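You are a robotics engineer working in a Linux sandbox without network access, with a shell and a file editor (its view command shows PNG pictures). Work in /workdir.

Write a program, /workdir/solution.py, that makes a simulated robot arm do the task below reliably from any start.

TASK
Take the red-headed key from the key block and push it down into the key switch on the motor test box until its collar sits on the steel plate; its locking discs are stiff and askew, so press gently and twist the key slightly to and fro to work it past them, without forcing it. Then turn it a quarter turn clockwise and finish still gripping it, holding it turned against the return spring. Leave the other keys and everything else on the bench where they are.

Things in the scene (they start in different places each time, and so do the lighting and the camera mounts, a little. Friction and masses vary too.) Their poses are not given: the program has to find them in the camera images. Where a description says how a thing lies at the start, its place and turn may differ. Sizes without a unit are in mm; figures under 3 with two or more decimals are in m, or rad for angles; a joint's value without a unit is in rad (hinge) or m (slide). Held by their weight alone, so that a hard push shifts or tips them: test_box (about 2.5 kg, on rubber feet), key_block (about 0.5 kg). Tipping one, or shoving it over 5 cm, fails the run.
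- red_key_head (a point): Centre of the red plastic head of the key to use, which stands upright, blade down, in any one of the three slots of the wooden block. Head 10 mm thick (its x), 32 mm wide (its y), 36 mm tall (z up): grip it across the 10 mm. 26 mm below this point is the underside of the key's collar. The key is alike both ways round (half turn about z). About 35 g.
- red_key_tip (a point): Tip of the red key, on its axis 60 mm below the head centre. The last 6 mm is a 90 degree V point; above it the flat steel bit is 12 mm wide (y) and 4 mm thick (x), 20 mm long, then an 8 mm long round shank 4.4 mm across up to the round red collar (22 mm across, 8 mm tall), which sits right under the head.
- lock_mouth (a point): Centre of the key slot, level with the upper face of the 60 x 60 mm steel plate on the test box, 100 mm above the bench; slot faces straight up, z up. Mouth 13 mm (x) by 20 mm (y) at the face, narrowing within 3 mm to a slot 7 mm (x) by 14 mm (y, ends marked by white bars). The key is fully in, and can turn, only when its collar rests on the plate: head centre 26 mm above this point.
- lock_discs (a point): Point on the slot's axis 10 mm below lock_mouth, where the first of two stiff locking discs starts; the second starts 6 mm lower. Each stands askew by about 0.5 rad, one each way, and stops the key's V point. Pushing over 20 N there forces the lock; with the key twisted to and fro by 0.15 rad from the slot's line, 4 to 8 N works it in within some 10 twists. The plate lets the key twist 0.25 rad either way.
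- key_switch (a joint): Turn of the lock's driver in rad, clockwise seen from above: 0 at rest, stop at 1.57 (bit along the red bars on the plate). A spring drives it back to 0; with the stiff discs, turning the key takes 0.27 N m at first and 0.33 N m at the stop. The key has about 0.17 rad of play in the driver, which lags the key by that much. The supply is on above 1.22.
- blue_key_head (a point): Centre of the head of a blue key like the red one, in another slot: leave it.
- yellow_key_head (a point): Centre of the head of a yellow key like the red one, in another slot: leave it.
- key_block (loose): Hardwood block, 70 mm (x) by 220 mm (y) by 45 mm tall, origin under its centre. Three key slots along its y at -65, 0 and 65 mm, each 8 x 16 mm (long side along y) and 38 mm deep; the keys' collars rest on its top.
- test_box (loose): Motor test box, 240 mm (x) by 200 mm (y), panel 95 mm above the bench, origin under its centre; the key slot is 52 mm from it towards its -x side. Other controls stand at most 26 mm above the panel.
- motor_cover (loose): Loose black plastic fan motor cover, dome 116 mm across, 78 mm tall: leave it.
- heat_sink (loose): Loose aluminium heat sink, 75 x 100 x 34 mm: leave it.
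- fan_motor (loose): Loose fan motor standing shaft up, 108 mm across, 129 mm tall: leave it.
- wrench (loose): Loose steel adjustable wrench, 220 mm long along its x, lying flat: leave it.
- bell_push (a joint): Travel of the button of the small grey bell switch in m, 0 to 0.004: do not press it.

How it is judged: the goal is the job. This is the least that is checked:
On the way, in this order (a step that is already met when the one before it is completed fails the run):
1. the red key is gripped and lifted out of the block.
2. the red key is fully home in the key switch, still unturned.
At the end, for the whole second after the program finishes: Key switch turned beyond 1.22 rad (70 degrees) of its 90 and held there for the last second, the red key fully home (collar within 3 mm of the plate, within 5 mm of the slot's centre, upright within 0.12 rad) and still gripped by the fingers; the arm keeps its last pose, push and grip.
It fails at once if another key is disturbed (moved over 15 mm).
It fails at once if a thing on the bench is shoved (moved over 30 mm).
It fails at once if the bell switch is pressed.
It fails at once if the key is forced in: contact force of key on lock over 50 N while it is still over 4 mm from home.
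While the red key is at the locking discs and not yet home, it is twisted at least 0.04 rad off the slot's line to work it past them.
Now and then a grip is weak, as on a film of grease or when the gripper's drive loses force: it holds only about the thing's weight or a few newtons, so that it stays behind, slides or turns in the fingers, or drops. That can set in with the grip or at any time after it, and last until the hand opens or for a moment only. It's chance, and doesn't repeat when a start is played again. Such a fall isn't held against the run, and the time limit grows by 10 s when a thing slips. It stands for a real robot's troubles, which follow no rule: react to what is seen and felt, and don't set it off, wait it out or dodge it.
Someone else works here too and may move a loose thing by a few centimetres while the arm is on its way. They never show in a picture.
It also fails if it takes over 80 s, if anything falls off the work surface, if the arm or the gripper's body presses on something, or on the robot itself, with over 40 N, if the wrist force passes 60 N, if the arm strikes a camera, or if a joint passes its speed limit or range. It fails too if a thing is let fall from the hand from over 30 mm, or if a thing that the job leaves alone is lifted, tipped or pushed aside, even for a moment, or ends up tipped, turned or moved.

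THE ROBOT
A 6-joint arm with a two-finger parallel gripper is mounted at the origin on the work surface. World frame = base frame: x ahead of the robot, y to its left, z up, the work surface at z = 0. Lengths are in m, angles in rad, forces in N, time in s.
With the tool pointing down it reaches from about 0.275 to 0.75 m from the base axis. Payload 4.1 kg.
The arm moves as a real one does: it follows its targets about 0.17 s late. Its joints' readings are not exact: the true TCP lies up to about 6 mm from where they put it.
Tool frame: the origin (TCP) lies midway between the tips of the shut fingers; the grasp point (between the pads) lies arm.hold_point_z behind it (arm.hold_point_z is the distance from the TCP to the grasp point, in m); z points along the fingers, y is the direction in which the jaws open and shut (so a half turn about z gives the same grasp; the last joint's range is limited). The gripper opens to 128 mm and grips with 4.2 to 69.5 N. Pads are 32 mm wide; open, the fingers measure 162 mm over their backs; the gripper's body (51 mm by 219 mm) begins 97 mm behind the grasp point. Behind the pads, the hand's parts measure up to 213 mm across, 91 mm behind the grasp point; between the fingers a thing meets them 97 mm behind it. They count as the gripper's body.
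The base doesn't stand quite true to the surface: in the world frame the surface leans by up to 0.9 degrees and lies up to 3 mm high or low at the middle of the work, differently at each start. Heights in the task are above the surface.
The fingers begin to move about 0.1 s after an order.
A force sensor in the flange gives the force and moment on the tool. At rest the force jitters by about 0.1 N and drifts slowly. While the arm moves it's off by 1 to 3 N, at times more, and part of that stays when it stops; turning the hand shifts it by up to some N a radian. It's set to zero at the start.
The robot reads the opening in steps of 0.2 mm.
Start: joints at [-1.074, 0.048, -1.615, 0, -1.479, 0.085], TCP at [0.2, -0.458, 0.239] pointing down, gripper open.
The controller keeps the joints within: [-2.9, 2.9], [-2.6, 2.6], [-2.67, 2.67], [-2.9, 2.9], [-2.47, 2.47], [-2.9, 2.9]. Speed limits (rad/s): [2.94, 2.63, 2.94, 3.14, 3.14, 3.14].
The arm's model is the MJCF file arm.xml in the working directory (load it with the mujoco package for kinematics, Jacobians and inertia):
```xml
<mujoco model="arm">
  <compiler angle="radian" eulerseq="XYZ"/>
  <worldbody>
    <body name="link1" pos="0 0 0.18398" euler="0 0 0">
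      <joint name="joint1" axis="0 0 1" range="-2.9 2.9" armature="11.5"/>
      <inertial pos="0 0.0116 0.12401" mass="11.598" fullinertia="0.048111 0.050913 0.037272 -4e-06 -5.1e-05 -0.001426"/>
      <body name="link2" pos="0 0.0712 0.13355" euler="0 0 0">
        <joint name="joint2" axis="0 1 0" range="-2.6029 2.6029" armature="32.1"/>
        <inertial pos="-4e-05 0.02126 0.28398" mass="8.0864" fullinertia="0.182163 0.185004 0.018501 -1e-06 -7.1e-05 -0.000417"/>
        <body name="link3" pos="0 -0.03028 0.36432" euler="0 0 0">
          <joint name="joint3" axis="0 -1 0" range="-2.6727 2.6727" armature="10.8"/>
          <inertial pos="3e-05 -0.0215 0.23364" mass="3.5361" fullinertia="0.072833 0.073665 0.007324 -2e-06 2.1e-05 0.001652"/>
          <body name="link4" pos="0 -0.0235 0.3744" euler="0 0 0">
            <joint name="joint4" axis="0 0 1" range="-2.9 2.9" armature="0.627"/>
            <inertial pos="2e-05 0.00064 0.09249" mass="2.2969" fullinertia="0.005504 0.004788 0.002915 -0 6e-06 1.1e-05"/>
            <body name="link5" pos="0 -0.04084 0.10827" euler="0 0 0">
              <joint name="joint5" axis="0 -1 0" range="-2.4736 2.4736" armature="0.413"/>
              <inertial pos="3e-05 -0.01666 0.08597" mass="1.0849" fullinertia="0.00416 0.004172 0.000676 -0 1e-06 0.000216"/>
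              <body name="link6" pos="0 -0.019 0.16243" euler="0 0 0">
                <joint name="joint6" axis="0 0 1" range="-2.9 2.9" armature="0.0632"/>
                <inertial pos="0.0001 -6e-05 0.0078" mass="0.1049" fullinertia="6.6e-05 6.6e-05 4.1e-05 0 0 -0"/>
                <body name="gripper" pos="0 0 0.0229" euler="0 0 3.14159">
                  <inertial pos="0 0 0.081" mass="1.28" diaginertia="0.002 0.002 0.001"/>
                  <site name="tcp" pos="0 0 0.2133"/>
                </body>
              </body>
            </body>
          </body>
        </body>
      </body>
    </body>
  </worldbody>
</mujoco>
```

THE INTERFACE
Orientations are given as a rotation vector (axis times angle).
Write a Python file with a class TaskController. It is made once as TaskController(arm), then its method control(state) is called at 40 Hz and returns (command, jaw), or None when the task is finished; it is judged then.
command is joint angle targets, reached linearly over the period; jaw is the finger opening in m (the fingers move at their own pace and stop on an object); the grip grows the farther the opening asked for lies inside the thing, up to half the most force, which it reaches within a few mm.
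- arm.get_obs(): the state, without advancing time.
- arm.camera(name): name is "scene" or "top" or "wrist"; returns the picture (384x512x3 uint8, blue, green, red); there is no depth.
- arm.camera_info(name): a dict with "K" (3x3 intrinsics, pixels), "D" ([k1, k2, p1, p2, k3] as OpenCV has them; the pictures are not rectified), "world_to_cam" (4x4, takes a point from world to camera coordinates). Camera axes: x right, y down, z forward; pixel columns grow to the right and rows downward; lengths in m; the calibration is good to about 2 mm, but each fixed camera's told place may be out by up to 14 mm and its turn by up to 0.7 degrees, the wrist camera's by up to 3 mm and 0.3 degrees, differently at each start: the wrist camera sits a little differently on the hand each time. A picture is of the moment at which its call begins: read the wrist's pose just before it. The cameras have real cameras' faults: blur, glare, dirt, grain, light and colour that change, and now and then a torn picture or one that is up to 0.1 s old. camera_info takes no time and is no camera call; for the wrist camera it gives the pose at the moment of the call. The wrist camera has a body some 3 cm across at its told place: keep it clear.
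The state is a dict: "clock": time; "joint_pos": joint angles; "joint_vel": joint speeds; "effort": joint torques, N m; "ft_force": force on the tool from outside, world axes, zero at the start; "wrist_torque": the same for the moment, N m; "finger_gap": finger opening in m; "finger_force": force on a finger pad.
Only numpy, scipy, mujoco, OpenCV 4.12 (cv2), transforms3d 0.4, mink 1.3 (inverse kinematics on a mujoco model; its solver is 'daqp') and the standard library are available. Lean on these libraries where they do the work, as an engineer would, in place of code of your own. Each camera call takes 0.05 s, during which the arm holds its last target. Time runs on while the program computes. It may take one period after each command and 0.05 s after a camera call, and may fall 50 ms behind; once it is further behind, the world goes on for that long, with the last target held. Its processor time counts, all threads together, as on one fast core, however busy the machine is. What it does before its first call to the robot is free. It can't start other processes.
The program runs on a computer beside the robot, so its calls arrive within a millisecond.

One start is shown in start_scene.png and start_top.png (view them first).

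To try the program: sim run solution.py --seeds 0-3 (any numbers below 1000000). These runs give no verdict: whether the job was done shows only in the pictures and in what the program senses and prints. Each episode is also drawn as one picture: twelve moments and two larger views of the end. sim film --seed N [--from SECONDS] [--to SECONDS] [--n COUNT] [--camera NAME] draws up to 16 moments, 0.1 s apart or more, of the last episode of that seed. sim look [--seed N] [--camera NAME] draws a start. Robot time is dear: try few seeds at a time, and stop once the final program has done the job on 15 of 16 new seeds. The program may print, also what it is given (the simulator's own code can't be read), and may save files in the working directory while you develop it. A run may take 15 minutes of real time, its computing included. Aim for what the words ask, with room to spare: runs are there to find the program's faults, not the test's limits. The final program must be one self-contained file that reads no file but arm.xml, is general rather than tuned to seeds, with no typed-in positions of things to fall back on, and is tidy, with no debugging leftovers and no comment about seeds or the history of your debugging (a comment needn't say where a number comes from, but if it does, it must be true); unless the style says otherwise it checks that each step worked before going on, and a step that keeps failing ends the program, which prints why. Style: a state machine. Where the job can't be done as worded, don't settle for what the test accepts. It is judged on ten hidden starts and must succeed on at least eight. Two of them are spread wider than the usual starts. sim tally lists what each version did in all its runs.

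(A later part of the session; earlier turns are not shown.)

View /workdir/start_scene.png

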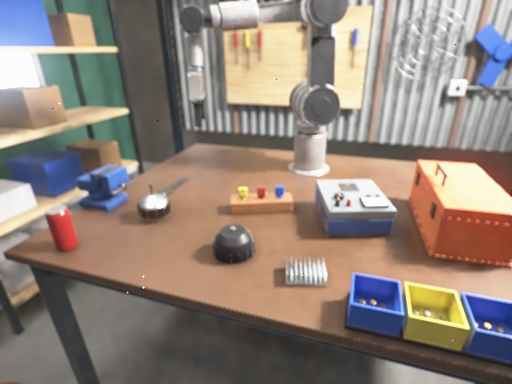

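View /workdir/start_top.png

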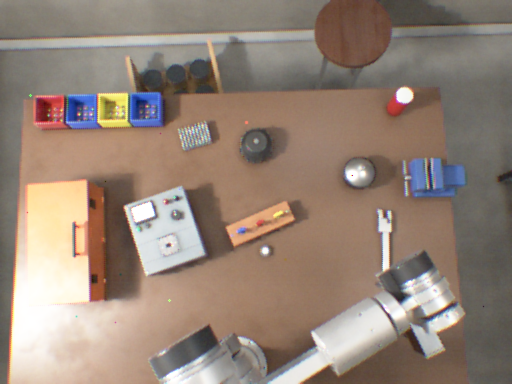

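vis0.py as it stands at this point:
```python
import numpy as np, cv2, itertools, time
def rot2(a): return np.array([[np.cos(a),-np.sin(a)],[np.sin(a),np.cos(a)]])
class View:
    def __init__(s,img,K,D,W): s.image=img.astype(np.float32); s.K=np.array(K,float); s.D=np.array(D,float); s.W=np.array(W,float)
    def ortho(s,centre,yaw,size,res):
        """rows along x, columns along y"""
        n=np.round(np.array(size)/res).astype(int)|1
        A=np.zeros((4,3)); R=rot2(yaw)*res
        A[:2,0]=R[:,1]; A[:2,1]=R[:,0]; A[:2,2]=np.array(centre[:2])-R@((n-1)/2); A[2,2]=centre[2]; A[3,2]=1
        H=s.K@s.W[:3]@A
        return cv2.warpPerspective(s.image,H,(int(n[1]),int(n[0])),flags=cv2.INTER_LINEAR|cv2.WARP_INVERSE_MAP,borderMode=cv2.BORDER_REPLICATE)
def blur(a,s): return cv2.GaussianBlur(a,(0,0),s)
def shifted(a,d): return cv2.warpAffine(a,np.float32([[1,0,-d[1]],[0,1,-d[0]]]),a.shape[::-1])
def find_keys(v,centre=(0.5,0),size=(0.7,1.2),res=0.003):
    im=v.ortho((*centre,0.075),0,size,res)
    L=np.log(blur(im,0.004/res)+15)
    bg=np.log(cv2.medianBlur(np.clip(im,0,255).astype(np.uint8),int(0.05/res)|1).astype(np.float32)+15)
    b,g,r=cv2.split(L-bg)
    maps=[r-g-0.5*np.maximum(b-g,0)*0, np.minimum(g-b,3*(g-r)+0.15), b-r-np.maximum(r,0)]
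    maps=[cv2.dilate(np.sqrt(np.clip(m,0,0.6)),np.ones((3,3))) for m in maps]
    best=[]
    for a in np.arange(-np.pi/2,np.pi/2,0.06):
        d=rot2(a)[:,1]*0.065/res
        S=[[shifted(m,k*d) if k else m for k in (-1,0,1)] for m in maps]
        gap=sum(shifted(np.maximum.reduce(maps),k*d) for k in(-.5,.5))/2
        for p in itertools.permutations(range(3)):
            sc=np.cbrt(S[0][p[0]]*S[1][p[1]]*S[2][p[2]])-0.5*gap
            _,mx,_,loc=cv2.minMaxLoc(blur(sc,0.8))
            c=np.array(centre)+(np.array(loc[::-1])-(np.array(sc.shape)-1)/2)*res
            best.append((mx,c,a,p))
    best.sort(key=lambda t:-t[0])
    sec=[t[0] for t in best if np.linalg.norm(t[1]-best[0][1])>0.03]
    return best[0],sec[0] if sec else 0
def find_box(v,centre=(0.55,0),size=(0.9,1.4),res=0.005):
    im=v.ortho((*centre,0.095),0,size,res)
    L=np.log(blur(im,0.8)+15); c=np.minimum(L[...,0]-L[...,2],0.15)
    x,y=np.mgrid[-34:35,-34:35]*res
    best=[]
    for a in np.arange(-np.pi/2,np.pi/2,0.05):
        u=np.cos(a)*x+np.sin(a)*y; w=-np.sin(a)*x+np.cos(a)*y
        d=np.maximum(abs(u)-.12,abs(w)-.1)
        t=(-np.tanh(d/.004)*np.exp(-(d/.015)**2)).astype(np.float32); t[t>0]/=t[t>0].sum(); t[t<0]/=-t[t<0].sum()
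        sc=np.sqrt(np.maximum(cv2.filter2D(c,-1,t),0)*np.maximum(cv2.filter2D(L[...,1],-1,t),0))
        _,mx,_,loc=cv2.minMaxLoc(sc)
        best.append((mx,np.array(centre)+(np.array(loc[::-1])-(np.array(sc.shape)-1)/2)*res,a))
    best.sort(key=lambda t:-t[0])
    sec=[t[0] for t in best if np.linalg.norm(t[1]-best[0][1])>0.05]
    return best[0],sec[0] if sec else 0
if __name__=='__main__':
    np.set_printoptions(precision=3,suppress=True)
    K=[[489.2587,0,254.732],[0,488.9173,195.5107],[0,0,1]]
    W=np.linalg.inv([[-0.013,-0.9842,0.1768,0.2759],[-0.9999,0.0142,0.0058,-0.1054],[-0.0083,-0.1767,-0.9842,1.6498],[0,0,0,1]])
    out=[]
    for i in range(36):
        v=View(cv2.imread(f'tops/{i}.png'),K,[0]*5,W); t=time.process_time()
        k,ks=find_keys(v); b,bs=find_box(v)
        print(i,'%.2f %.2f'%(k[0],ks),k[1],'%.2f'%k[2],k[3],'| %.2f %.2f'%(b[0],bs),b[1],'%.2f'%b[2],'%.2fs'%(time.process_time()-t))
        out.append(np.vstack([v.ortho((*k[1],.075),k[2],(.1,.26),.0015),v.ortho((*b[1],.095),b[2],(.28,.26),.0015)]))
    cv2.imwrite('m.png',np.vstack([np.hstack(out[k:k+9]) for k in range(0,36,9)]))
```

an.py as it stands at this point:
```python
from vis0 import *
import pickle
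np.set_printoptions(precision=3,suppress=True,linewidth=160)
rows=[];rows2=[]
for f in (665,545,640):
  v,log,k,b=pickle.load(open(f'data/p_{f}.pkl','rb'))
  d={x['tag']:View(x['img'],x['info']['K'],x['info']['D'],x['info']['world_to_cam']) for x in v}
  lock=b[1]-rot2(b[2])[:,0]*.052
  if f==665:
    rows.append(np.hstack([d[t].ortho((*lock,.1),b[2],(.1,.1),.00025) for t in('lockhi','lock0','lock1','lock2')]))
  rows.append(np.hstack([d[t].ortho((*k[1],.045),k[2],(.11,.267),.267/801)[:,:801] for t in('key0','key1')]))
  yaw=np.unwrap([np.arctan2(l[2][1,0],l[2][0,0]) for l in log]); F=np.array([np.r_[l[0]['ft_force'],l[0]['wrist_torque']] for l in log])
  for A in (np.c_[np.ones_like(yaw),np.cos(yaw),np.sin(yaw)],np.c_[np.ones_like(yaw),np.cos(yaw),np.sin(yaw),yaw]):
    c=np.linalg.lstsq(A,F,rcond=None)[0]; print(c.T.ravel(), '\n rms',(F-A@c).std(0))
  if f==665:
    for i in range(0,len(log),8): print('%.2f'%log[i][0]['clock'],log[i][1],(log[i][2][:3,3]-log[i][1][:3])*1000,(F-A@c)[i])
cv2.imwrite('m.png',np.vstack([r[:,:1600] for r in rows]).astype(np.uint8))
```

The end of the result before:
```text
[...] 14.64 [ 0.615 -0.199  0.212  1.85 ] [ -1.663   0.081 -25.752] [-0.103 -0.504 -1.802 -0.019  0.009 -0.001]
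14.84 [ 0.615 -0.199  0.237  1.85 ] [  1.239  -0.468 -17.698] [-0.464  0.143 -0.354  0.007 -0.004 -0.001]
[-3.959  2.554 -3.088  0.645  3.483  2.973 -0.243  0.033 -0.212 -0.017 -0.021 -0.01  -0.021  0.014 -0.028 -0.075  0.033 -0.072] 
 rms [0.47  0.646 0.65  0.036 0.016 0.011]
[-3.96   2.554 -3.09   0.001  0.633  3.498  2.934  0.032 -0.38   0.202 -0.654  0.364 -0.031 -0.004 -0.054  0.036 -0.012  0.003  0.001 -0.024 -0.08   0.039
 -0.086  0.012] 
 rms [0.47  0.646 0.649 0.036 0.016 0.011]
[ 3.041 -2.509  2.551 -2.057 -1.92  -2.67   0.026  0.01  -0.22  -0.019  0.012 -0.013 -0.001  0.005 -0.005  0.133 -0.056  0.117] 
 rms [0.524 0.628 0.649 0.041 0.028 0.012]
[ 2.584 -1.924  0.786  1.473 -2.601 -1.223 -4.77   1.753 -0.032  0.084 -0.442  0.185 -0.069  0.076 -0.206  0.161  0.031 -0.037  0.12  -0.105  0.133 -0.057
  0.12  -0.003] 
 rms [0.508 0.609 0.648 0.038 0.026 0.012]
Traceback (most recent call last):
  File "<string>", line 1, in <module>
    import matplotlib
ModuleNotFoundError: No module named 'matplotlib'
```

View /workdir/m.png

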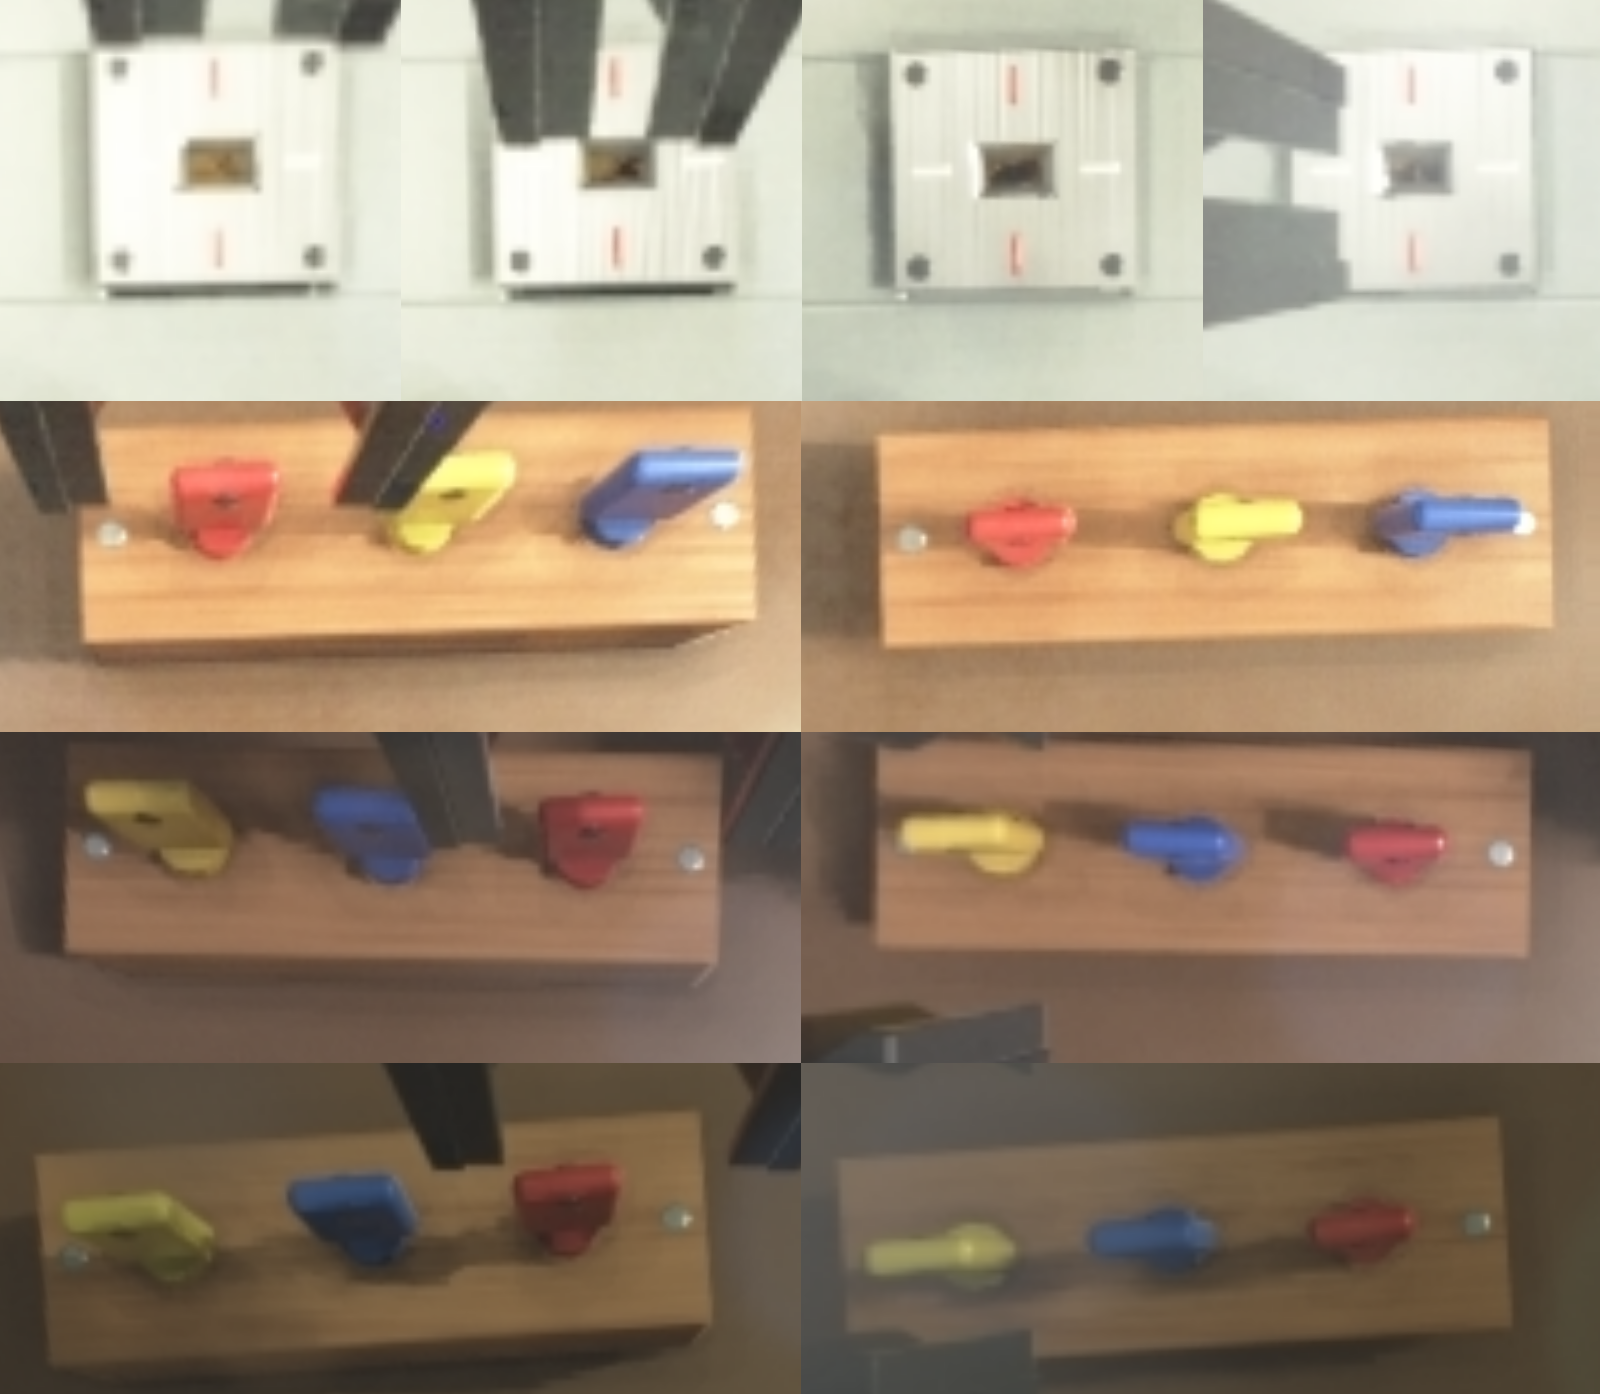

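```bash
cd /workdir; cat > solution.py <<'E'
"""Take the red key from its block, work it into the key switch, turn it and hold it."""
import enum
import itertools
from collections import Counter, deque

import cv2
import mink
import mujoco
import numpy as np
from scipy.optimize import least_squares

DT = 0.025

# Things (m). The key's frame has its origin at the head's centre and z up.
KEY_PITCH = 0.065
HEAD_HEIGHT = 0.071
HEAD_THICKNESS = 0.010
HEAD_TO_COLLAR = 0.018
COLLAR_HEIGHT = 0.008
BLADE_LENGTH = 0.034
PANEL_HEIGHT = 0.095
PLATE_HEIGHT = 0.100
BOX_TO_LOCK = np.array([-0.052, 0.0])
SCREWS = 0.024 * np.array([[1, 1], [1, -1], [-1, -1], [-1, 1]])

# Hand.
TRAVEL_HEIGHT = 0.21
JAW_OPEN = 0.045
JAW_LOOSE = 0.014
JAW_SHUT = 0.0
LAST_JOINT_LIMIT = 2.85

# Working the lock (N, N m, rad, s).
PRESS = 6.0
HOLD_PRESS = 3.0
TWIST = 0.15
TWIST_PERIOD = 1.2
TURN = 1.70
STOP_TORQUE = 0.6


# ---------------------------------------------------------------- geometry

def rot2(angle):
    c, s = np.cos(angle), np.sin(angle)
    return np.array([[c, -s], [s, c]])


def rot_z(angle):
    rotation = np.eye(3)
    rotation[:2, :2] = rot2(angle)
    return rotation


def pointing_down(yaw):
    """Tool orientation with z down and x at the given yaw."""
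    return rot_z(yaw) @ np.diag([1.0, -1.0, -1.0])


def nearest_half_turn(angle, reference):
    return reference + (angle - reference + np.pi / 2) % np.pi - np.pi / 2


def ease(t):
    return t ** 3 * (10 - 15 * t + 6 * t * t)


# ------------------------------------------------------------------ vision

class View:
    """A rectified picture and the camera that took it."""

    def __init__(self, image, intrinsics, world_to_cam):
        self.image = image
        self.K = intrinsics
        self.R = world_to_cam[:3, :3]
        self.t = world_to_cam[:3, 3]

    def project(self, points, shift=0.0):
        p = (points @ self.R.T + self.t + shift) @ self.K.T
        return p[..., :2] / p[..., 2:]

    def on_level(self, pixel, z):
        """The point at height z that is seen at the pixel."""
        eye = -self.R.T @ self.t
        ray = self.R.T @ np.linalg.solve(self.K, [*pixel, 1.0])
        return eye + ray * (z - eye[2]) / ray[2]


class Plan:
    """A view redrawn on a level plane, its rows along x and its columns along y."""

    def __init__(self, view, centre, size, step):
        shape = np.round(np.array(size) / step).astype(int) | 1
        self.step = step
        self.corner = np.array(centre[:2]) - step * (shape - 1) / 2
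        cell_to_world = np.array([[0, step, self.corner[0]], [step, 0, self.corner[1]], [0, 0, centre[2]]])
        warp = view.K @ (view.R @ cell_to_world + np.outer(view.t, [0, 0, 1]))
        self.image = cv2.warpPerspective(view.image, warp, (int(shape[1]), int(shape[0])),
                                         flags=cv2.INTER_LINEAR | cv2.WARP_INVERSE_MAP,
                                         borderMode=cv2.BORDER_REPLICATE)

    def blur(self, layer, sigma):
        return cv2.GaussianBlur(layer, (0, 0), sigma / self.step)

    def log_colour(self, sigma):
        return np.log(self.blur(self.image, sigma) + 15)

    def contrast(self, sigma, width):
        """Log colour relative to the surroundings."""
        around = cv2.medianBlur(self.image.astype(np.uint8), int(width / self.step) | 1)
        return self.log_colour(sigma) - np.log(around.astype(np.float32) + 15)

    def at_offset(self, layer, offset):
        """For each cell, the layer's value at the given offset from it."""
        dx, dy = np.array(offset) / self.step
        return cv2.warpAffine(layer, np.float32([[1, 0, -dy], [0, 1, -dx]]), layer.shape[::-1])

    def peak(self, layer):
        _, value, _, cell = cv2.minMaxLoc(layer)
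        return value, self.corner + self.step * np.array(cell[::-1])

    def spot(self, layer, near, radius):
        """Height and centre of the bump in the layer near a place."""
        n = int(radius / self.step)
        row, column = (near - self.corner) / self.step
        patch = cv2.getRectSubPix(layer, (2 * n + 1, 2 * n + 1), (float(column), float(row)))
        m = cv2.moments(np.maximum(patch - 0.5 * patch.max(), 1e-9))
        return patch.max(), near + self.step * (np.array([m["m01"], m["m10"]]) / m["m00"] - n)


def find_key_row(view, centre, size, step):
    """Search for a red, a yellow and a blue head in a row: (red head, block's yaw) or None."""
    plan = Plan(view, (*centre, HEAD_HEIGHT), size, step)
    b, g, r = cv2.split(plan.contrast(0.004, 0.05))
    colours = [np.minimum(r - g, 2 * (r - b) + 0.2),
               np.minimum(g - b, 3 * (g - r) + 0.15),
               b - r - np.maximum(r, 0)]
    colours = [cv2.dilate(np.sqrt(np.clip(c, 0, 0.6)), np.ones((3, 3))) for c in colours]
    clutter = np.maximum.reduce(colours)
    bare_wood = [(0, -0.0325), (0, 0.0325)] + [(x, k * KEY_PITCH) for x in (-0.027, 0.027) for k in (-1, 0, 1)]
    best, found = 0.12, None
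    for yaw in np.arange(-np.pi / 2, np.pi / 2, 0.06):
        pitch = rot2(yaw) @ [0, KEY_PITCH]
        slots = [[plan.at_offset(c, k * pitch) for k in (-1, 0, 1)] for c in colours]
        penalty = 0.6 * np.mean([plan.at_offset(clutter, rot2(yaw) @ p) for p in bare_wood], axis=0)
        for red, yellow, blue in itertools.permutations(range(3)):
            fit = np.cbrt(slots[0][red] * slots[1][yellow] * slots[2][blue]) - penalty
            score, middle = plan.peak(plan.blur(fit, 0.0025))
            if score > best:
                best, found = score, (np.r_[middle + (red - 1) * pitch, HEAD_HEIGHT], middle, yaw)
    if found is None:
        return None
    head, middle, yaw = found
    return head, block_yaw(view, middle, yaw)


def block_yaw(view, middle, yaw):
    """Refine the block's yaw: at the right one, its long edges and its grain line up."""
    plan = Plan(view, (*middle, HEAD_HEIGHT - HEAD_TO_COLLAR - COLLAR_HEIGHT), (0.26, 0.26), 0.001)
    colour = plan.log_colour(0.0008)
    c = len(colour) // 2

    def sharpness(angle):
        turned = cv2.warpAffine(colour, cv2.getRotationMatrix2D((c, c), -np.degrees(angle), 1), colour.shape[:2])
        slope = np.diff(turned[c - 46:c + 47, c - 105:c + 106].mean(axis=1), axis=0)
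        return np.sum(slope[:24] ** 2) + np.sum(slope[-24:] ** 2)

    return max(yaw + np.arange(-0.12, 0.121, 0.01), key=sharpness)


def find_box(view, centre, size):
    """Search for the grey panel with its controls: (lock mouth, box's yaw) or None."""
    plan = Plan(view, (*centre, PANEL_HEIGHT), size, 0.005)
    b, g, r = cv2.split(plan.log_colour(0.004))
    greyness = -np.abs(b - r - 0.1)
    x, y = np.mgrid[-34:35, -34:35] * plan.step

    def balanced(kernel):
        plus, minus = np.maximum(kernel, 0), np.maximum(-kernel, 0)
        return np.float32(plus / plus.sum() - minus / minus.sum())

    def response(layer, kernel):
        return np.maximum(cv2.filter2D(layer, -1, kernel), 0)

    best, found = 0.08, None
    for yaw in np.arange(-np.pi / 2, np.pi / 2, 0.06):
        u, v = np.tensordot(rot2(-yaw), [x, y], 1)
        outside = np.maximum(abs(u) - 0.12, abs(v) - 0.10)
        outline = balanced(-np.tanh(outside / 0.004) * np.exp(-(outside / 0.015) ** 2))
        panel = response(greyness, outline) * response(g, outline)
        from_knob = np.hypot(u - 0.035, v + 0.058)
        knob = balanced((from_knob < 0.032) - 2.0 * (from_knob < 0.017))
        for flip in (1, -1):
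            score, middle = plan.peak(np.cbrt(panel * response(g, knob[::flip, ::flip].copy())))
            if score > best:
                best, found = score, (np.r_[middle + flip * rot2(yaw) @ BOX_TO_LOCK, PLATE_HEIGHT], yaw)
    return found


def screw_points(mouth, yaw):
    return mouth + np.c_[SCREWS @ rot2(yaw).T, np.zeros(len(SCREWS))]


def dark_spots(plan):
    """How much darker each cell is than most of a small ring round it."""
    grey = plan.log_colour(0.001).mean(axis=2)
    ring = np.sort([plan.at_offset(grey, rot2(a) @ [0.0048, 0]) for a in np.arange(8) * np.pi / 4], axis=0)
    return np.maximum(ring[:3].mean(axis=0) - grey, 0)


def find_plate(view, mouth, yaw):
    """Search near a guess for four dark screws round a dark slot: (mouth, yaw)."""
    plan = Plan(view, mouth, (0.26, 0.26), 0.001)
    spots = np.sqrt(plan.blur(dark_spots(plan), 0.0012))
    slot = np.sqrt(np.maximum(-plan.contrast(0.003, 0.04).mean(axis=2), 0))
    fits = []
    for angle in yaw + np.arange(-0.6, 0.61, 0.03):
        screws = np.sort([plan.at_offset(spots, p) for p in SCREWS @ rot2(angle).T], axis=0)
        fits.append((*plan.peak((screws[0] + screws[1]) * slot), angle))
    _, centre, angle = max(fits, key=lambda fit: fit[0])
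    return np.r_[centre, mouth[2]], angle


def screw_pixels(view, mouth, yaw):
    """Pixels of the screws that show close to their expected places, NaN for the others."""
    plan = Plan(view, mouth, (0.1, 0.1), 0.0005)
    spots = dark_spots(plan)
    pixels = np.full((len(SCREWS), 2), np.nan)
    for i, expected in enumerate(screw_points(mouth, yaw)[:, :2]):
        darkness, centre = plan.spot(spots, expected, 0.006)
        if darkness > 0.03 and np.linalg.norm(centre - expected) < 0.004:
            pixels[i] = view.project(np.r_[centre, mouth[2]])
    return pixels


def count_seen(pixels):
    return int(np.isfinite(pixels[:, 0]).sum())


def fit_plate(sightings, mouth, yaw, height_spread, shift_spread):
    """Fit the plate's pose and the camera's sideways mounting error to (view, screw pixels) pairs.

    Returns (mouth, yaw, camera shift), or None if the sightings disagree.
    """
    pixel_noise = 0.2

    def residuals(x):
        points = screw_points(x[:3], x[3])
        errors = np.ravel([view.project(points, np.r_[x[4:], 0]) - pixels for view, pixels in sightings])
        return np.r_[np.nan_to_num(errors) / pixel_noise, (x[2] - mouth[2]) / height_spread, x[4:] / shift_spread]

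    fit = least_squares(residuals, np.r_[mouth, yaw, 0, 0], x_scale="jac")
    if np.abs(fit.fun).max() > 5:
        return None
    return fit.x[:3], fit.x[3], np.r_[fit.x[4:], 0]


def red_parts():
    """Points on the hulls of the key's head, whose edges are rounded, and of its collar."""
    corners = np.array(list(itertools.product((-1, 1), repeat=3)))
    core = np.array([0.005, 0.016, 0.018]) - 0.002
    head = np.vstack([corners * (core + 0.002 * axis) for axis in np.eye(3)])
    collar = np.array([(*(rot2(a) @ [0.011, 0]), -HEAD_TO_COLLAR - z)
                       for a in np.arange(24) * np.pi / 12 for z in (0, COLLAR_HEIGHT)])
    return head, collar


RED_PARTS = red_parts()


def redness(image):
    """High on the red plastic; near zero on wood, bench and anything grey."""
    b, g, r = cv2.split(image)
    return (r - g - np.abs(g - b)) / (r + 20)


def measure_red_head(view, head, yaw):
    """Move a guess of the upright key sideways onto the red patch seen near it; None if there is none."""
    zoom, half = 4, 28
    centre = view.project(head)
    patch = redness(cv2.getRectSubPix(view.image, (2 * half, 2 * half), tuple(map(float, centre))))
    patch = cv2.GaussianBlur(cv2.resize(patch, None, fx=zoom, fy=zoom), (0, 0), 0.5 * zoom)
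    model = np.zeros(patch.shape, np.uint8)
    for part in RED_PARTS:
        pixels = (view.project(head + part @ rot_z(yaw).T) - centre + half) * zoom - 0.5
        cv2.fillConvexPoly(model, cv2.convexHull(np.int32(np.round(pixels))), 1)
    plastic, around = np.percentile(patch[model > 0], 75), np.median(patch)
    if plastic - around < 0.05:
        return None
    _, labels, stats, centroids = cv2.connectedComponentsWithStats(np.uint8(patch > 0.4 * plastic + 0.6 * around))
    label = 1 + np.argmax(np.bincount(labels[model > 0])[1:])
    if not 0.6 < stats[label, cv2.CC_STAT_AREA] / model.sum() < 1.7:
        return None
    offset = (centroids[label] - np.argwhere(model).mean(axis=0)[::-1]) / zoom
    return view.on_level(centre + offset, head[2])


# ------------------------------------------------------------------- robot

class Robot:
    """Senses and motions. A pose is (x, y, z, yaw) of the TCP; motions yield once per period."""

    def __init__(self, arm):
        model = mujoco.MjModel.from_xml_path("arm.xml")
        self.commanded = mink.Configuration(model)
        self.measured = mink.Configuration(model)
        self.task = mink.FrameTask("tcp", "site", position_cost=1.0, orientation_cost=0.3)
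        self.arm = arm
        self.jaw = JAW_OPEN
        self.camera_shift = np.zeros(3)
        self.history = []
        self.bias = np.zeros((3, 6))
        self.recent_wrenches = deque(maxlen=8)
        self.recent_places = deque(maxlen=6)
        self.sense(arm.get_obs())
        self.commanded.update(self.measured.q)
        self.target = np.r_[self.position, np.arctan2(self.rotation[1, 0], self.rotation[0, 0])]
        eye = np.linalg.inv(arm.camera_info("wrist")["world_to_cam"])[:3, 3]
        self.camera_in_tool = self.rotation.T @ (eye - self.position)

    def sense(self, state):
        self.clock, self.gap, self.grip = state["clock"], state["finger_gap"], state["finger_force"]
        self.measured.update(np.asarray(state["joint_pos"]))
        tool = self.measured.get_transform_frame_to_world("tcp", "site").as_matrix()
        self.position, self.rotation = tool[:3, 3], tool[:3, :3]
        heading = np.r_[1.0, self.rotation[:2, 0]]
        reading = np.r_[state["ft_force"], state["wrist_torque"]]
        self.history.append((heading, reading))
        self.recent_wrenches.append(reading - heading @ self.bias)
        self.recent_places.append(self.position + 0.1 * self.rotation[:, 0])
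        wrench = np.mean(list(self.recent_wrenches)[-3:], axis=0)
        self.force, self.torque = wrench[:3], wrench[3:]

    def command(self):
        rotation = mink.SO3.from_matrix(pointing_down(self.target[3]))
        self.task.set_target(mink.SE3.from_rotation_and_translation(rotation, self.target[:3]))
        for _ in range(3):
            self.commanded.integrate_inplace(mink.solve_ik(self.commanded, [self.task], DT, "daqp", 1e-8), DT)
        return self.commanded.q, self.jaw

    def fit_force_bias(self):
        """Learn how the sensor's zero follows the hand's yaw; all motion so far must have been in free air."""
        headings, readings = map(np.array, zip(*self.history))
        self.bias = np.linalg.lstsq(headings, readings, rcond=None)[0]

    def tare(self):
        self.bias[0] += np.mean(self.recent_wrenches, axis=0)
        self.recent_wrenches.clear()
        self.force, self.torque = np.zeros(3), np.zeros(3)

    def look(self, name, count=3):
        """The median of a few pictures, which sheds grain and torn frames."""
        poses, images = [], []
        for _ in range(count):
            info = self.arm.camera_info(name)
            poses.append(info["world_to_cam"])
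            images.append(self.arm.camera(name))
        intrinsics, world_to_cam = np.array(info["K"]), np.mean(poses, axis=0)
        image = cv2.undistort(np.float32(np.median(images, axis=0)), intrinsics, np.array(info["D"]))
        if name == "wrist":
            world_to_cam[:3, 3] += self.camera_shift
        return View(image, intrinsics, world_to_cam)

    @staticmethod
    def last_joint(place, yaw):
        """Roughly the last joint's angle with the tool pointing down."""
        return np.arctan2(place[1], place[0]) + 0.0424 / np.hypot(place[0], place[1]) - yaw

    def camera_over(self, place, height, yaw, share=1.0):
        """The pose that goes the given share of the way from TCP over the place to camera over it."""
        return np.r_[place[:2] - share * (pointing_down(yaw) @ self.camera_in_tool)[:2], height, yaw]

    def wait(self, seconds):
        for _ in range(round(seconds / DT)):
            yield

    def settle(self):
        yield from self.wait(0.2)
        for _ in self.wait(1.0):
            if np.ptp(self.recent_places, axis=0).max() < 0.0003:
                return
            yield

    def move(self, goal, speed=0.25, max_force=np.inf):
        """Move in a straight line; False if a force from below ended the move."""
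        start = self.target.copy()
        change = np.array(goal) - start
        distance = np.linalg.norm(change[:3])
        spin = abs(self.last_joint(goal, goal[3]) - self.last_joint(start, start[3]))
        steps = int(max(distance / speed, 2.4 * distance ** 0.5, spin / 1.2, 0.3) / DT)
        for step in range(1, steps + 1):
            if self.force[2] > max_force:
                self.target[:3] = self.position + [0, 0, 0.002]
                return False
            self.target = start + change * ease(step / steps)
            yield
        return True

    def rise_to(self, height, speed=0.25):
        yield from self.move([*self.target[:2], height, self.target[3]], speed)

    def press(self, force, speed):
        """One period of pressing down with the given force while giving way to sideways forces."""
        error = force - self.force[2]
        rate = speed if self.force[2] < 1.5 else np.clip(0.0003 * error, -0.01, speed)
        self.target[2] -= rate * DT
        sideways = self.force[:2] - np.clip(self.force[:2], -1.0, 1.0)
        self.target[:2] += np.clip(0.0004 * sideways, -0.004, 0.004) * DT


# ----------------------------------------------------------- state machine

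class State(enum.Enum):
    FIND = enum.auto()
    SURVEY = enum.auto()
    AIM_AT_KEY = enum.auto()
    GRASP = enum.auto()
    LIFT = enum.auto()
    AIM_AT_LOCK = enum.auto()
    ENTER = enum.auto()
    WORK_IN = enum.auto()
    TURN = enum.auto()
    HOLD = enum.auto()
    DONE = enum.auto()
    FAILED = enum.auto()


class TaskController:
    """Each state is a generator method of the same name that returns the next state."""

    def __init__(self, arm):
        self.robot = Robot(arm)
        self.state = State.FIND
        self.failures = Counter()
        self.machine = self.run()

    def control(self, state):
        self.robot.sense(state)
        try:
            next(self.machine)
        except StopIteration:
            return None
        return self.robot.command()

    def run(self):
        while self.state not in (State.DONE, State.FAILED):
            self.state = yield from getattr(self, self.state.name.lower())()

    def retry(self, state, why, limit=4):
        self.failures[self.state] += 1
        given_up = self.failures[self.state] >= limit
        print(f"{self.robot.clock:.1f} s, {self.state.name}: {why}; " + ("giving up" if given_up else f"on to {state.name}"))
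        return State.FAILED if given_up else state

    def find(self):
        yield from self.robot.wait(0.1)
        view = self.robot.look("top")
        keys = find_key_row(view, (0.53, 0), (0.66, 1.2), 0.003)
        box = find_box(view, (0.55, 0), (0.9, 1.4))
        if keys is None or box is None:
            return self.retry(State.FIND, "the keys or the test box don't show in the top view")
        self.head, self.head_yaw = keys
        self.mouth, self.box_yaw = box
        self.side = min((np.pi / 2, -np.pi / 2), key=lambda side: abs(
            self.robot.last_joint(self.mouth, self.box_yaw + side - (TURN - TWIST) / 2)))
        return State.SURVEY

    @property
    def slot_yaw(self):
        return self.box_yaw + self.side

    def survey(self):
        robot = self.robot
        sightings = []
        for yaw in sorted((self.slot_yaw - TURN, self.slot_yaw), key=lambda yaw: abs(yaw - robot.target[3])):
            yield from robot.move(robot.camera_over(self.mouth, 0.19, yaw, 0.5))
            yield from robot.settle()
            view = robot.look("wrist")
            plate = find_plate(view, self.mouth, self.box_yaw)
            pixels = screw_pixels(view, *plate)
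            if count_seen(pixels) < 3:
                return self.retry(State.SURVEY, "the lock's plate doesn't show")
            self.mouth, self.box_yaw = plate
            sightings.append((view, pixels))
        fit = fit_plate(sightings, self.mouth, self.box_yaw, 0.006, 0.002)
        if fit is None:
            return self.retry(State.SURVEY, "the two views of the plate disagree")
        self.mouth, self.box_yaw, robot.camera_shift = fit
        robot.fit_force_bias()
        return State.AIM_AT_KEY

    def aim_at_key(self):
        robot = self.robot
        yaw = min((self.head_yaw + np.pi / 2, self.head_yaw - np.pi / 2), key=lambda yaw: (
            abs(robot.last_joint(self.head, yaw)) > LAST_JOINT_LIMIT - 0.2, abs(yaw - robot.target[3])))
        yield from robot.move(robot.camera_over(self.head, 0.17, yaw))
        yield from robot.settle()
        view = robot.look("wrist")
        row = find_key_row(view, self.head[:2], (0.42, 0.42), 0.003)
        head = row and measure_red_head(view, *row)
        if head is None:
            return self.retry(State.AIM_AT_KEY, "the red key doesn't show")
        self.head, self.head_yaw = head, row[1]
        yaw = nearest_half_turn(self.head_yaw + np.pi / 2, yaw)
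        yield from robot.move([*head[:2], 0.15, yaw])
        yield from robot.move([*head[:2], 0.115, yaw])
        yield from robot.settle()
        view = robot.look("wrist")
        again = measure_red_head(view, head, self.head_yaw)
        if again is None:
            return self.retry(State.AIM_AT_KEY, "the red key has moved")
        fit = least_squares(lambda z: view.project(np.r_[head[:2], z]) - view.project(again), head[2])
        if abs(fit.x[0] - head[2]) > 0.016 or np.abs(fit.fun).max() > 2.5:
            return self.retry(State.AIM_AT_KEY, "the red key has moved")
        self.head = view.on_level(view.project(again), fit.x[0])
        return State.GRASP

    def grasp(self):
        robot = self.robot
        robot.tare()
        goal = [*self.head[:2], self.head[2] - HEAD_TO_COLLAR + 0.008, robot.target[3]]
        if not (yield from robot.move(goal, 0.05, max_force=8)):
            return self.retry(State.FAILED, "the fingers met something on the way down")
        robot.jaw = JAW_LOOSE
        yield from robot.wait(0.8)
        robot.tare()
        while robot.force[2] < 2.0 and robot.position[2] > goal[2] - 0.018:
            robot.target[2] -= 0.005 * DT
            yield
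        robot.target[2] = robot.position[2] + 0.0005
        yield from robot.wait(0.3)
        robot.jaw = JAW_SHUT
        yield from robot.wait(0.6)
        if abs(robot.gap - HEAD_THICKNESS) > 0.002:
            return self.retry(State.FAILED, "the fingers didn't close on the key's head")
        return State.LIFT

    def lift(self):
        robot = self.robot
        robot.look("wrist")
        yield from robot.rise_to(TRAVEL_HEIGHT, 0.12)
        return State.AIM_AT_LOCK

    @property
    def depth(self):
        return self.mouth[2] - (self.robot.position[2] - COLLAR_HEIGHT - BLADE_LENGTH)

    def aim_at_lock(self):
        robot = self.robot
        yield from robot.move(robot.camera_over(self.mouth, TRAVEL_HEIGHT, self.slot_yaw, 0.5))
        yield from robot.settle()
        view = robot.look("wrist")
        plate = find_plate(view, self.mouth, self.box_yaw)
        pixels = screw_pixels(view, *plate)
        fit = count_seen(pixels) >= 3 and fit_plate([(view, pixels)], *plate, 1e-4, 1e-5)
        if not fit:
            return self.retry(State.AIM_AT_LOCK, "the lock's plate doesn't show")
        self.mouth, self.box_yaw, _ = fit
        yield from robot.move([*self.mouth[:2], self.mouth[2] + COLLAR_HEIGHT + BLADE_LENGTH + 0.008, self.slot_yaw])
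        yield from robot.settle()
        view = robot.look("wrist")
        pixels = screw_pixels(view, self.mouth, self.box_yaw)
        fit = count_seen(pixels) >= 2 and fit_plate([(view, pixels)], self.mouth, self.box_yaw, 1e-4, 1e-5)
        if not fit:
            return self.retry(State.AIM_AT_LOCK, "the test box has moved")
        self.mouth = fit[0]
        yield from robot.move([*self.mouth[:2], robot.target[2] - 0.003, self.slot_yaw])
        return State.ENTER

    def enter(self):
        robot = self.robot
        robot.tare()
        for _ in robot.wait(8):
            robot.press(4.0, 0.005)
            if self.depth > 0.008:
                return State.WORK_IN
            yield
        return self.retry(State.FAILED, "missed the slot")

    def work_in(self):
        robot = self.robot
        for step in range(1000):
            robot.target[3] = self.slot_yaw + TWIST * np.sin(2 * np.pi * step * DT / TWIST_PERIOD)
            robot.press(PRESS, 0.004)
            if self.depth > 0.028 and step % 24 == 0:
                break
            yield
        else:
            return self.retry(State.FAILED, "stuck")
        for _ in robot.wait(3):
            robot.press(PRESS, 0.004)
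            yield
        robot.look("wrist")
        return State.TURN

    def turn(self):
        robot = self.robot
        for step in range(1, 141):
            robot.target[3] = self.slot_yaw - TURN * ease(step / 140)
            robot.press(HOLD_PRESS, 0.002)
            if robot.torque[2] > STOP_TORQUE:
                break
            yield
        return State.HOLD

    def hold(self):
        for _ in self.robot.wait(1):
            self.robot.press(HOLD_PRESS, 0.002)
            yield
        self.robot.look("wrist")
        return State.DONE
E
cat > devtail.py <<'E'


import pickle as _pk, time as _tm
np.set_printoptions(precision=4,suppress=True,linewidth=170)
_TC=TaskController
class TaskController(_TC):
    def __init__(s,arm):
        super().__init__(arm); s._log=[]; s._views=[]; s._last=None
        s._id='%05d'%(abs(np.array(arm.camera_info('top')['world_to_cam'])[:3,3].sum())*1e7%1e5)
        print('id',s._id)
        lk=s.robot.look
        def look(*a,**k):
            v=lk(*a,**k); r=s.robot
            s._views.append(dict(t=r.clock,state=s.state.name,name=a[0],img=v.image.astype(np.uint8),K=v.K,R=v.R,tt=v.t,pos=r.position.copy(),rot=r.rotation.copy(),gap=r.gap,mouth=getattr(s,'mouth',None),box_yaw=getattr(s,'box_yaw',None),head=getattr(s,'head',None),head_yaw=getattr(s,'head_yaw',None)))
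            return v
        s.robot.look=look
    def _dump(s): _pk.dump((s._views,s._log),open(f'data/r_{s._id}.pkl','wb'))
    def control(s,st):
        try: out=super().control(st)
        except Exception:
            s._dump(); raise
        r=s.robot
        try: dep=s.depth
        except Exception: dep=0
        s._log.append(dict(t=r.clock,state=s.state.name,target=r.target.copy(),pos=r.position.copy(),yaw=np.arctan2(r.rotation[1,0],r.rotation[0,0]),F=r.force.copy(),M=r.torque.copy(),gap=r.gap,grip=r.grip,jaw=r.jaw,depth=dep,q=np.array(st['joint_pos'])))
        if s.state!=s._last:
            s._last=s.state
            if VERBOSE: print('%.1f'%r.clock,s.state.name,'mouth',getattr(s,'mouth',None),'head',getattr(s,'head',None),'depth %.1f'%(dep*1e3),'shift',r.camera_shift[:2])
        if out is None or len(s._log)%400==0: s._dump()
        if out is None:
            L=s._log; W=[l for l in L if l['state'] in('ENTER','WORK_IN')]; T=[l for l in L if l['state'] in('TURN','HOLD')]
            if W and T: print('END',s.state.name,'work %.1fs maxFz %.1f maxFxy %.1f | turn Fxy %.1f Mz %.2f | end depth %.1f turned %.2f Mz %.2f gap %.1f grip %.0f'%(len(W)/40,max(l['F'][2] for l in W),max(np.hypot(*l['F'][:2]) for l in W),max(np.hypot(*l['F'][:2]) for l in T),max(l['M'][2] for l in T),dep*1e3,(s.slot_yaw-L[-1]['yaw'])%(2*np.pi),r.torque[2],r.gap*1e3,r.grip),'F',r.force.round(1),'off',((r.position-s.mouth)[:2]*1e3).round(1))
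        return out
E
cat > go.sh <<'E'
#!/bin/bash
# usage: go.sh seeds [verbose] [extra file]
cat solution.py devtail.py $3 > dev.py; echo "VERBOSE=${2:-0}" >> dev.py; sim run dev.py --seeds $1
E
chmod +x go.sh
cat > t_top.py <<'E'
from solution import *
import vis0,time
K=np.array([[489.2587,0,254.732],[0,488.9173,195.5107],[0,0,1]])
W=np.linalg.inv([[-0.013,-0.9842,0.1768,0.2759],[-0.9999,0.0142,0.0058,-0.1054],[-0.0083,-0.1767,-0.9842,1.6498],[0,0,0,1]])
np.set_printoptions(precision=4,suppress=True)
for i in range(36):
    im=cv2.imread(f'tops/{i}.png'); v=View(np.float32(im),K,W); v0=vis0.View(im,K,0,W)
    t=time.process_time(); k=find_key_row(v,(0.53, 0), (0.66, 1.2), 0.003); b=find_box(v,(.55,0),(.9,1.4)); t=time.process_time()-t
    k0,_=vis0.find_keys(v0); b0,_=vis0.find_box(v0)
    red=k0[1]+rot2(k0[2])[:,1]*.065*(k0[3][0]-1); lock=b0[1]-rot2(b0[2])[:,0]*.052
    print(i,'%.0f %.2f | %.0f %.2f  %.2fs'%(1e3*np.linalg.norm(k[0][:2]-red),k[1]-k0[2],1e3*np.linalg.norm(b[0][:2]-lock),b[1]-b0[2],t),end=';  ')
import pickle
for f in (665,545,640):
  vs,log,k,b=pickle.load(open(f'data/p_{f}.pkl','rb')); print()
  red=k[1]+rot2(k[2])[:,1]*.065*(k[3][0]-1); lock=np.r_[b[1]-rot2(b[2])[:,0]*.052,.1]
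  for x in vs[1:]:
    v=View(np.float32(x['img']),np.array(x['info']['K']),np.array(x['info']['world_to_cam'])); t=time.process_time()
    if 'key' in x['tag']:
        r=find_key_row(v,red,(.42,.42),.003); print(x['tag'],r,measure_red_head(v,*r),'%.2f'%(time.process_time()-t))
    else:
        p=find_plate(v,lock,b[2]); px=screw_pixels(v,*p); print(x['tag'],p,count_seen(px),fit_plate([(v,px)],*p,.01,1e-5),'%.2f'%(time.process_time()-t))
E
python3 t_top.py | sed 's/np.float64//g; s/array//g'
```

```text
0 0 0.01 | 1 0.01  1.01s;  1 0 -0.02 | 7 0.00  1.04s;  2 4 -0.10 | 5 0.04  1.01s;  3 6 0.02 | 0 0.00  0.92s;  4 0 0.02 | 6 -0.01  1.00s;  5 4 -0.01 | 542 0.06  1.03s;  6 1 0.03 | 2 0.03  0.94s;  7 0 -0.00 | 3 -0.06  0.99s;  8 0 -0.01 | 1 -0.01  1.04s;  9 0 -0.01 | 1 0.01  0.96s;  10 0 0.03 | 1 0.01  1.01s;  11 0 -0.00 | 6 -0.05  1.05s;  12 3 -0.06 | 2 -0.03  0.93s;  13 3 0.04 | 6 -0.04  1.00s;  14 3 0.02 | 7 0.01  1.04s;  15 4 -0.05 | 2 -0.04  0.95s;  16 3 -0.02 | 5 0.01  0.98s;  17 7 -0.04 | 5 -0.01  1.05s;  18 3 0.02 | 5 0.01  0.92s;  19 3 0.03 | 1 -0.02  1.03s;  20 4 -0.03 | 5 0.01  1.02s;  21 0 0.01 | 1 0.02  0.95s;  22 3 0.03 | 7 0.02  1.05s;  23 3 0.01 | 5 0.00  1.08s;  24 3 0.03 | 5 0.01  0.97s;  25 7 0.00 | 6 -0.02  1.23s;  26 4 -0.02 | 5 0.01  1.23s;  27 3 0.03 | 5 -0.01  0.95s;  28 0 0.05 | 1 -0.01  1.04s;  29 0 -0.08 | 1 0.01  0.99s;  30 1 -0.04 | 6 -0.05  0.98s;  31 3 0.02 | 0 0.00  0.94s;  32 1 -0.01 | 5 0.02  0.93s;  33 3 0.03 | 1 -0.01  1.04s;  34 3 -0.04 | 5 -0.01  0.99s;  35 4 -0.05 | 1 0.01  1.07s;  
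keyhi (([0.4973, 0.0064, 0.071 ]), (0.25920367320510507)) [0.4931 0.0078 0.071 ] 0.15
key0 (([0.5003, 0.0064, 0.071 ]), (0.25920367320510507)) [0.493 0.007 0.071] 0.19
key0 (([0.5003, 0.0064, 0.071 ]), (0.25920367320510507)) [0.493 0.007 0.071] 0.13
key1 (([0.4935, 0.0054, 0.071 ]), (0.25920367320510496)) [0.4947 0.0069 0.071 ] 0.13
key1 (([0.4935, 0.0054, 0.071 ]), (0.25920367320510496)) [0.4947 0.0067 0.071 ] 0.14
key2 (([0.4927, 0.0046, 0.071 ]), (0.2592036732051049)) [0.4949 0.0063 0.071 ] 0.13
key2 (([0.4965, 0.0084, 0.071 ]), (0.25920367320510496)) [0.495  0.0061 0.071 ] 0.13
lockhi (([ 0.605 , -0.1983,  0.1   ]), (0.30920367320510567)) 4 (([ 0.605 , -0.198 ,  0.0999]), (0.303421105803641), ([ 0., -0.,  0.])) 0.23
lock0 (([ 0.607 , -0.1953,  0.1   ]), (0.6092036732051059)) 3 (([ 0.604 , -0.1958,  0.0915]), (0.6043671333414455), ([ 0., -0.,  0.])) 0.22
lock0 (([ 0.606 , -0.1963,  0.1   ]), (0.6092036732051059)) 3 (([ 0.6048, -0.1962,  0.0954]), (0.6105351666660819), ([-0., -0.,  0.])) 0.22
lock1 (([ 0.607 , -0.1983,  0.1   ]), (0.27920367320510564)) 4 (([ 0.607 , -0.1988,  0.1017]), (0.29649821687186195), ([-0.,  0.,  0.])) 0.22
lock1 (([ 0.607 , -0.1983,  0.1   ]), (0.27920367320510564)) 4 (([ 0.607 , -0.1987,  0.102 ]), (0.2954703093807457), ([0., 0., 0.])) 0.23
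lock2 (([ 0.69  , -0.1343,  0.1   ]), (0.03920367320510543)) 3 None 0.23
lock2 (([ 0.607 , -0.1993,  0.1   ]), (-0.08079632679489468)) 2 (([ 0.6057, -0.1966,  0.1135]), (-0.09091652966068801), ([-0.,  0.,  0.])) 0.22

keyhi (([0.6027, 0.3646, 0.071 ]), (-0.21079632679489538)) [0.6037 0.3635 0.071 ] 0.13
key0 (([0.6005, 0.3578, 0.071 ]), (-0.21079632679489546)) [0.6044 0.3636 0.071 ] 0.13
key0 (([0.6005, 0.3578, 0.071 ]), (-0.21079632679489546)) [0.6044 0.3637 0.071 ] 0.14
key1 (([0.5997, 0.3676, 0.071 ]), (-0.2007963267948954)) [0.6031 0.366  0.071 ] 0.14
key1 (([0.5997, 0.3676, 0.071 ]), (-0.2007963267948954)) [0.6031 0.3659 0.071 ] 0.15
key2 (([0.8045, 0.4568, 0.071 ]), (-0.22079632679489547)) None 0.13
key2 (([0.8045, 0.4568, 0.071 ]), (-0.19079632679489547)) None 0.14
lockhi (([ 0.484 , -0.2753,  0.1   ]), (0.729203673205106)) 4 (([ 0.4868, -0.2748,  0.1079]), (0.714400844856899), ([-0.,  0.,  0.])) 0.22
lock0 (([ 0.61  , -0.2423,  0.1   ]), (0.8792036732051062)) 3 None 0.22
lock0 (([ 0.546 , -0.2233,  0.1   ]), (0.09920367320510548)) 3 (([ 0.5472, -0.2237,  0.1044]), (0.0896114916977744), ([0., 0., 0.])) 0.22
lock1 (([ 0.465 , -0.2843,  0.1   ]), (0.30920367320510567)) 4 (([ 0.4653, -0.2844,  0.1013]), (0.2959015923837868), ([-0.,  0.,  0.])) 0.22
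lock1 (([ 0.465 , -0.2843,  0.1   ]), (0.27920367320510564)) 4 (([ 0.4654, -0.2844,  0.1015]), (0.2954847319157043), ([-0.,  0.,  0.])) 0.22
lock2 (([ 0.465 , -0.2853,  0.1   ]), (0.30920367320510567)) 4 (([ 0.4653, -0.2847,  0.1015]), (0.299031700975179), ([-0.,  0.,  0.])) 0.21
lock2 (([ 0.465 , -0.2853,  0.1   ]), (0.30920367320510567)) 4 (([ 0.4652, -0.2848,  0.1013]), (0.30063862239032363), ([-0.,  0.,  0.])) 0.21

keyhi (([ 0.5508, -0.1707,  0.071 ]), (-0.6607963267948957)) [ 0.5514 -0.1737  0.071 ] 0.14
key0 (([ 0.5448, -0.1767,  0.071 ]), (-0.6607963267948957)) [ 0.5513 -0.174   0.071 ] 0.14
key0 (([ 0.5448, -0.1767,  0.071 ]), (-0.6607963267948957)) [ 0.5512 -0.1739  0.071 ] 0.14
key1 (([ 0.5538, -0.1707,  0.071 ]), (-0.6707963267948958)) [ 0.5525 -0.1756  0.071 ] 0.14
key1 (([ 0.5538, -0.1707,  0.071 ]), (-0.6707963267948958)) [ 0.5525 -0.1755  0.071 ] 0.14
key2 (([ 0.5434, -0.1796,  0.071 ]), (-0.6707963267948956)) [ 0.5517 -0.176   0.071 ] 0.14
key2 (([ 0.5434, -0.1796,  0.071 ]), (-0.6707963267948956)) [ 0.5518 -0.176   0.071 ] 0.14
lockhi (([0.58  , 0.2635, 0.1   ]), (0.029203673205105418)) 4 (([0.5809, 0.2633, 0.1039]), (0.04661792824728997), ([-0.,  0.,  0.])) 0.23
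lock0 (([0.611 , 0.2805, 0.1   ]), (0.059203673205105445)) 4 (([0.6117, 0.28  , 0.1045]), (0.048949846081105065), ([-0.,  0.,  0.])) 0.23
lock0 (([0.611 , 0.2805, 0.1   ]), (0.059203673205105445)) 4 (([0.6117, 0.28  , 0.1047]), (0.04899435931125709), ([-0.,  0.,  0.])) 0.23
lock1 (([0.613 , 0.2805, 0.1   ]), (0.059203673205105445)) 4 (([0.6133, 0.2797, 0.1035]), (0.04628031910545337), ([0., 0., 0.])) 0.23
lock1 (([0.614 , 0.2795, 0.1   ]), (0.029203673205105418)) 4 (([0.6133, 0.2797, 0.1039]), (0.04497253613786599), ([0., 0., 0.])) 0.23
lock2 (([0.613 , 0.2775, 0.1   ]), (0.059203673205105445)) 4 (([0.6131, 0.279 , 0.1042]), (0.04631350134510079), ([0., 0., 0.])) 0.23
lock2 (([0.613 , 0.2775, 0.1   ]), (0.059203673205105445)) 4 (([0.6131, 0.2789, 0.104 ]), (0.04498760017711316), ([0., 0., 0.])) 0.23
```

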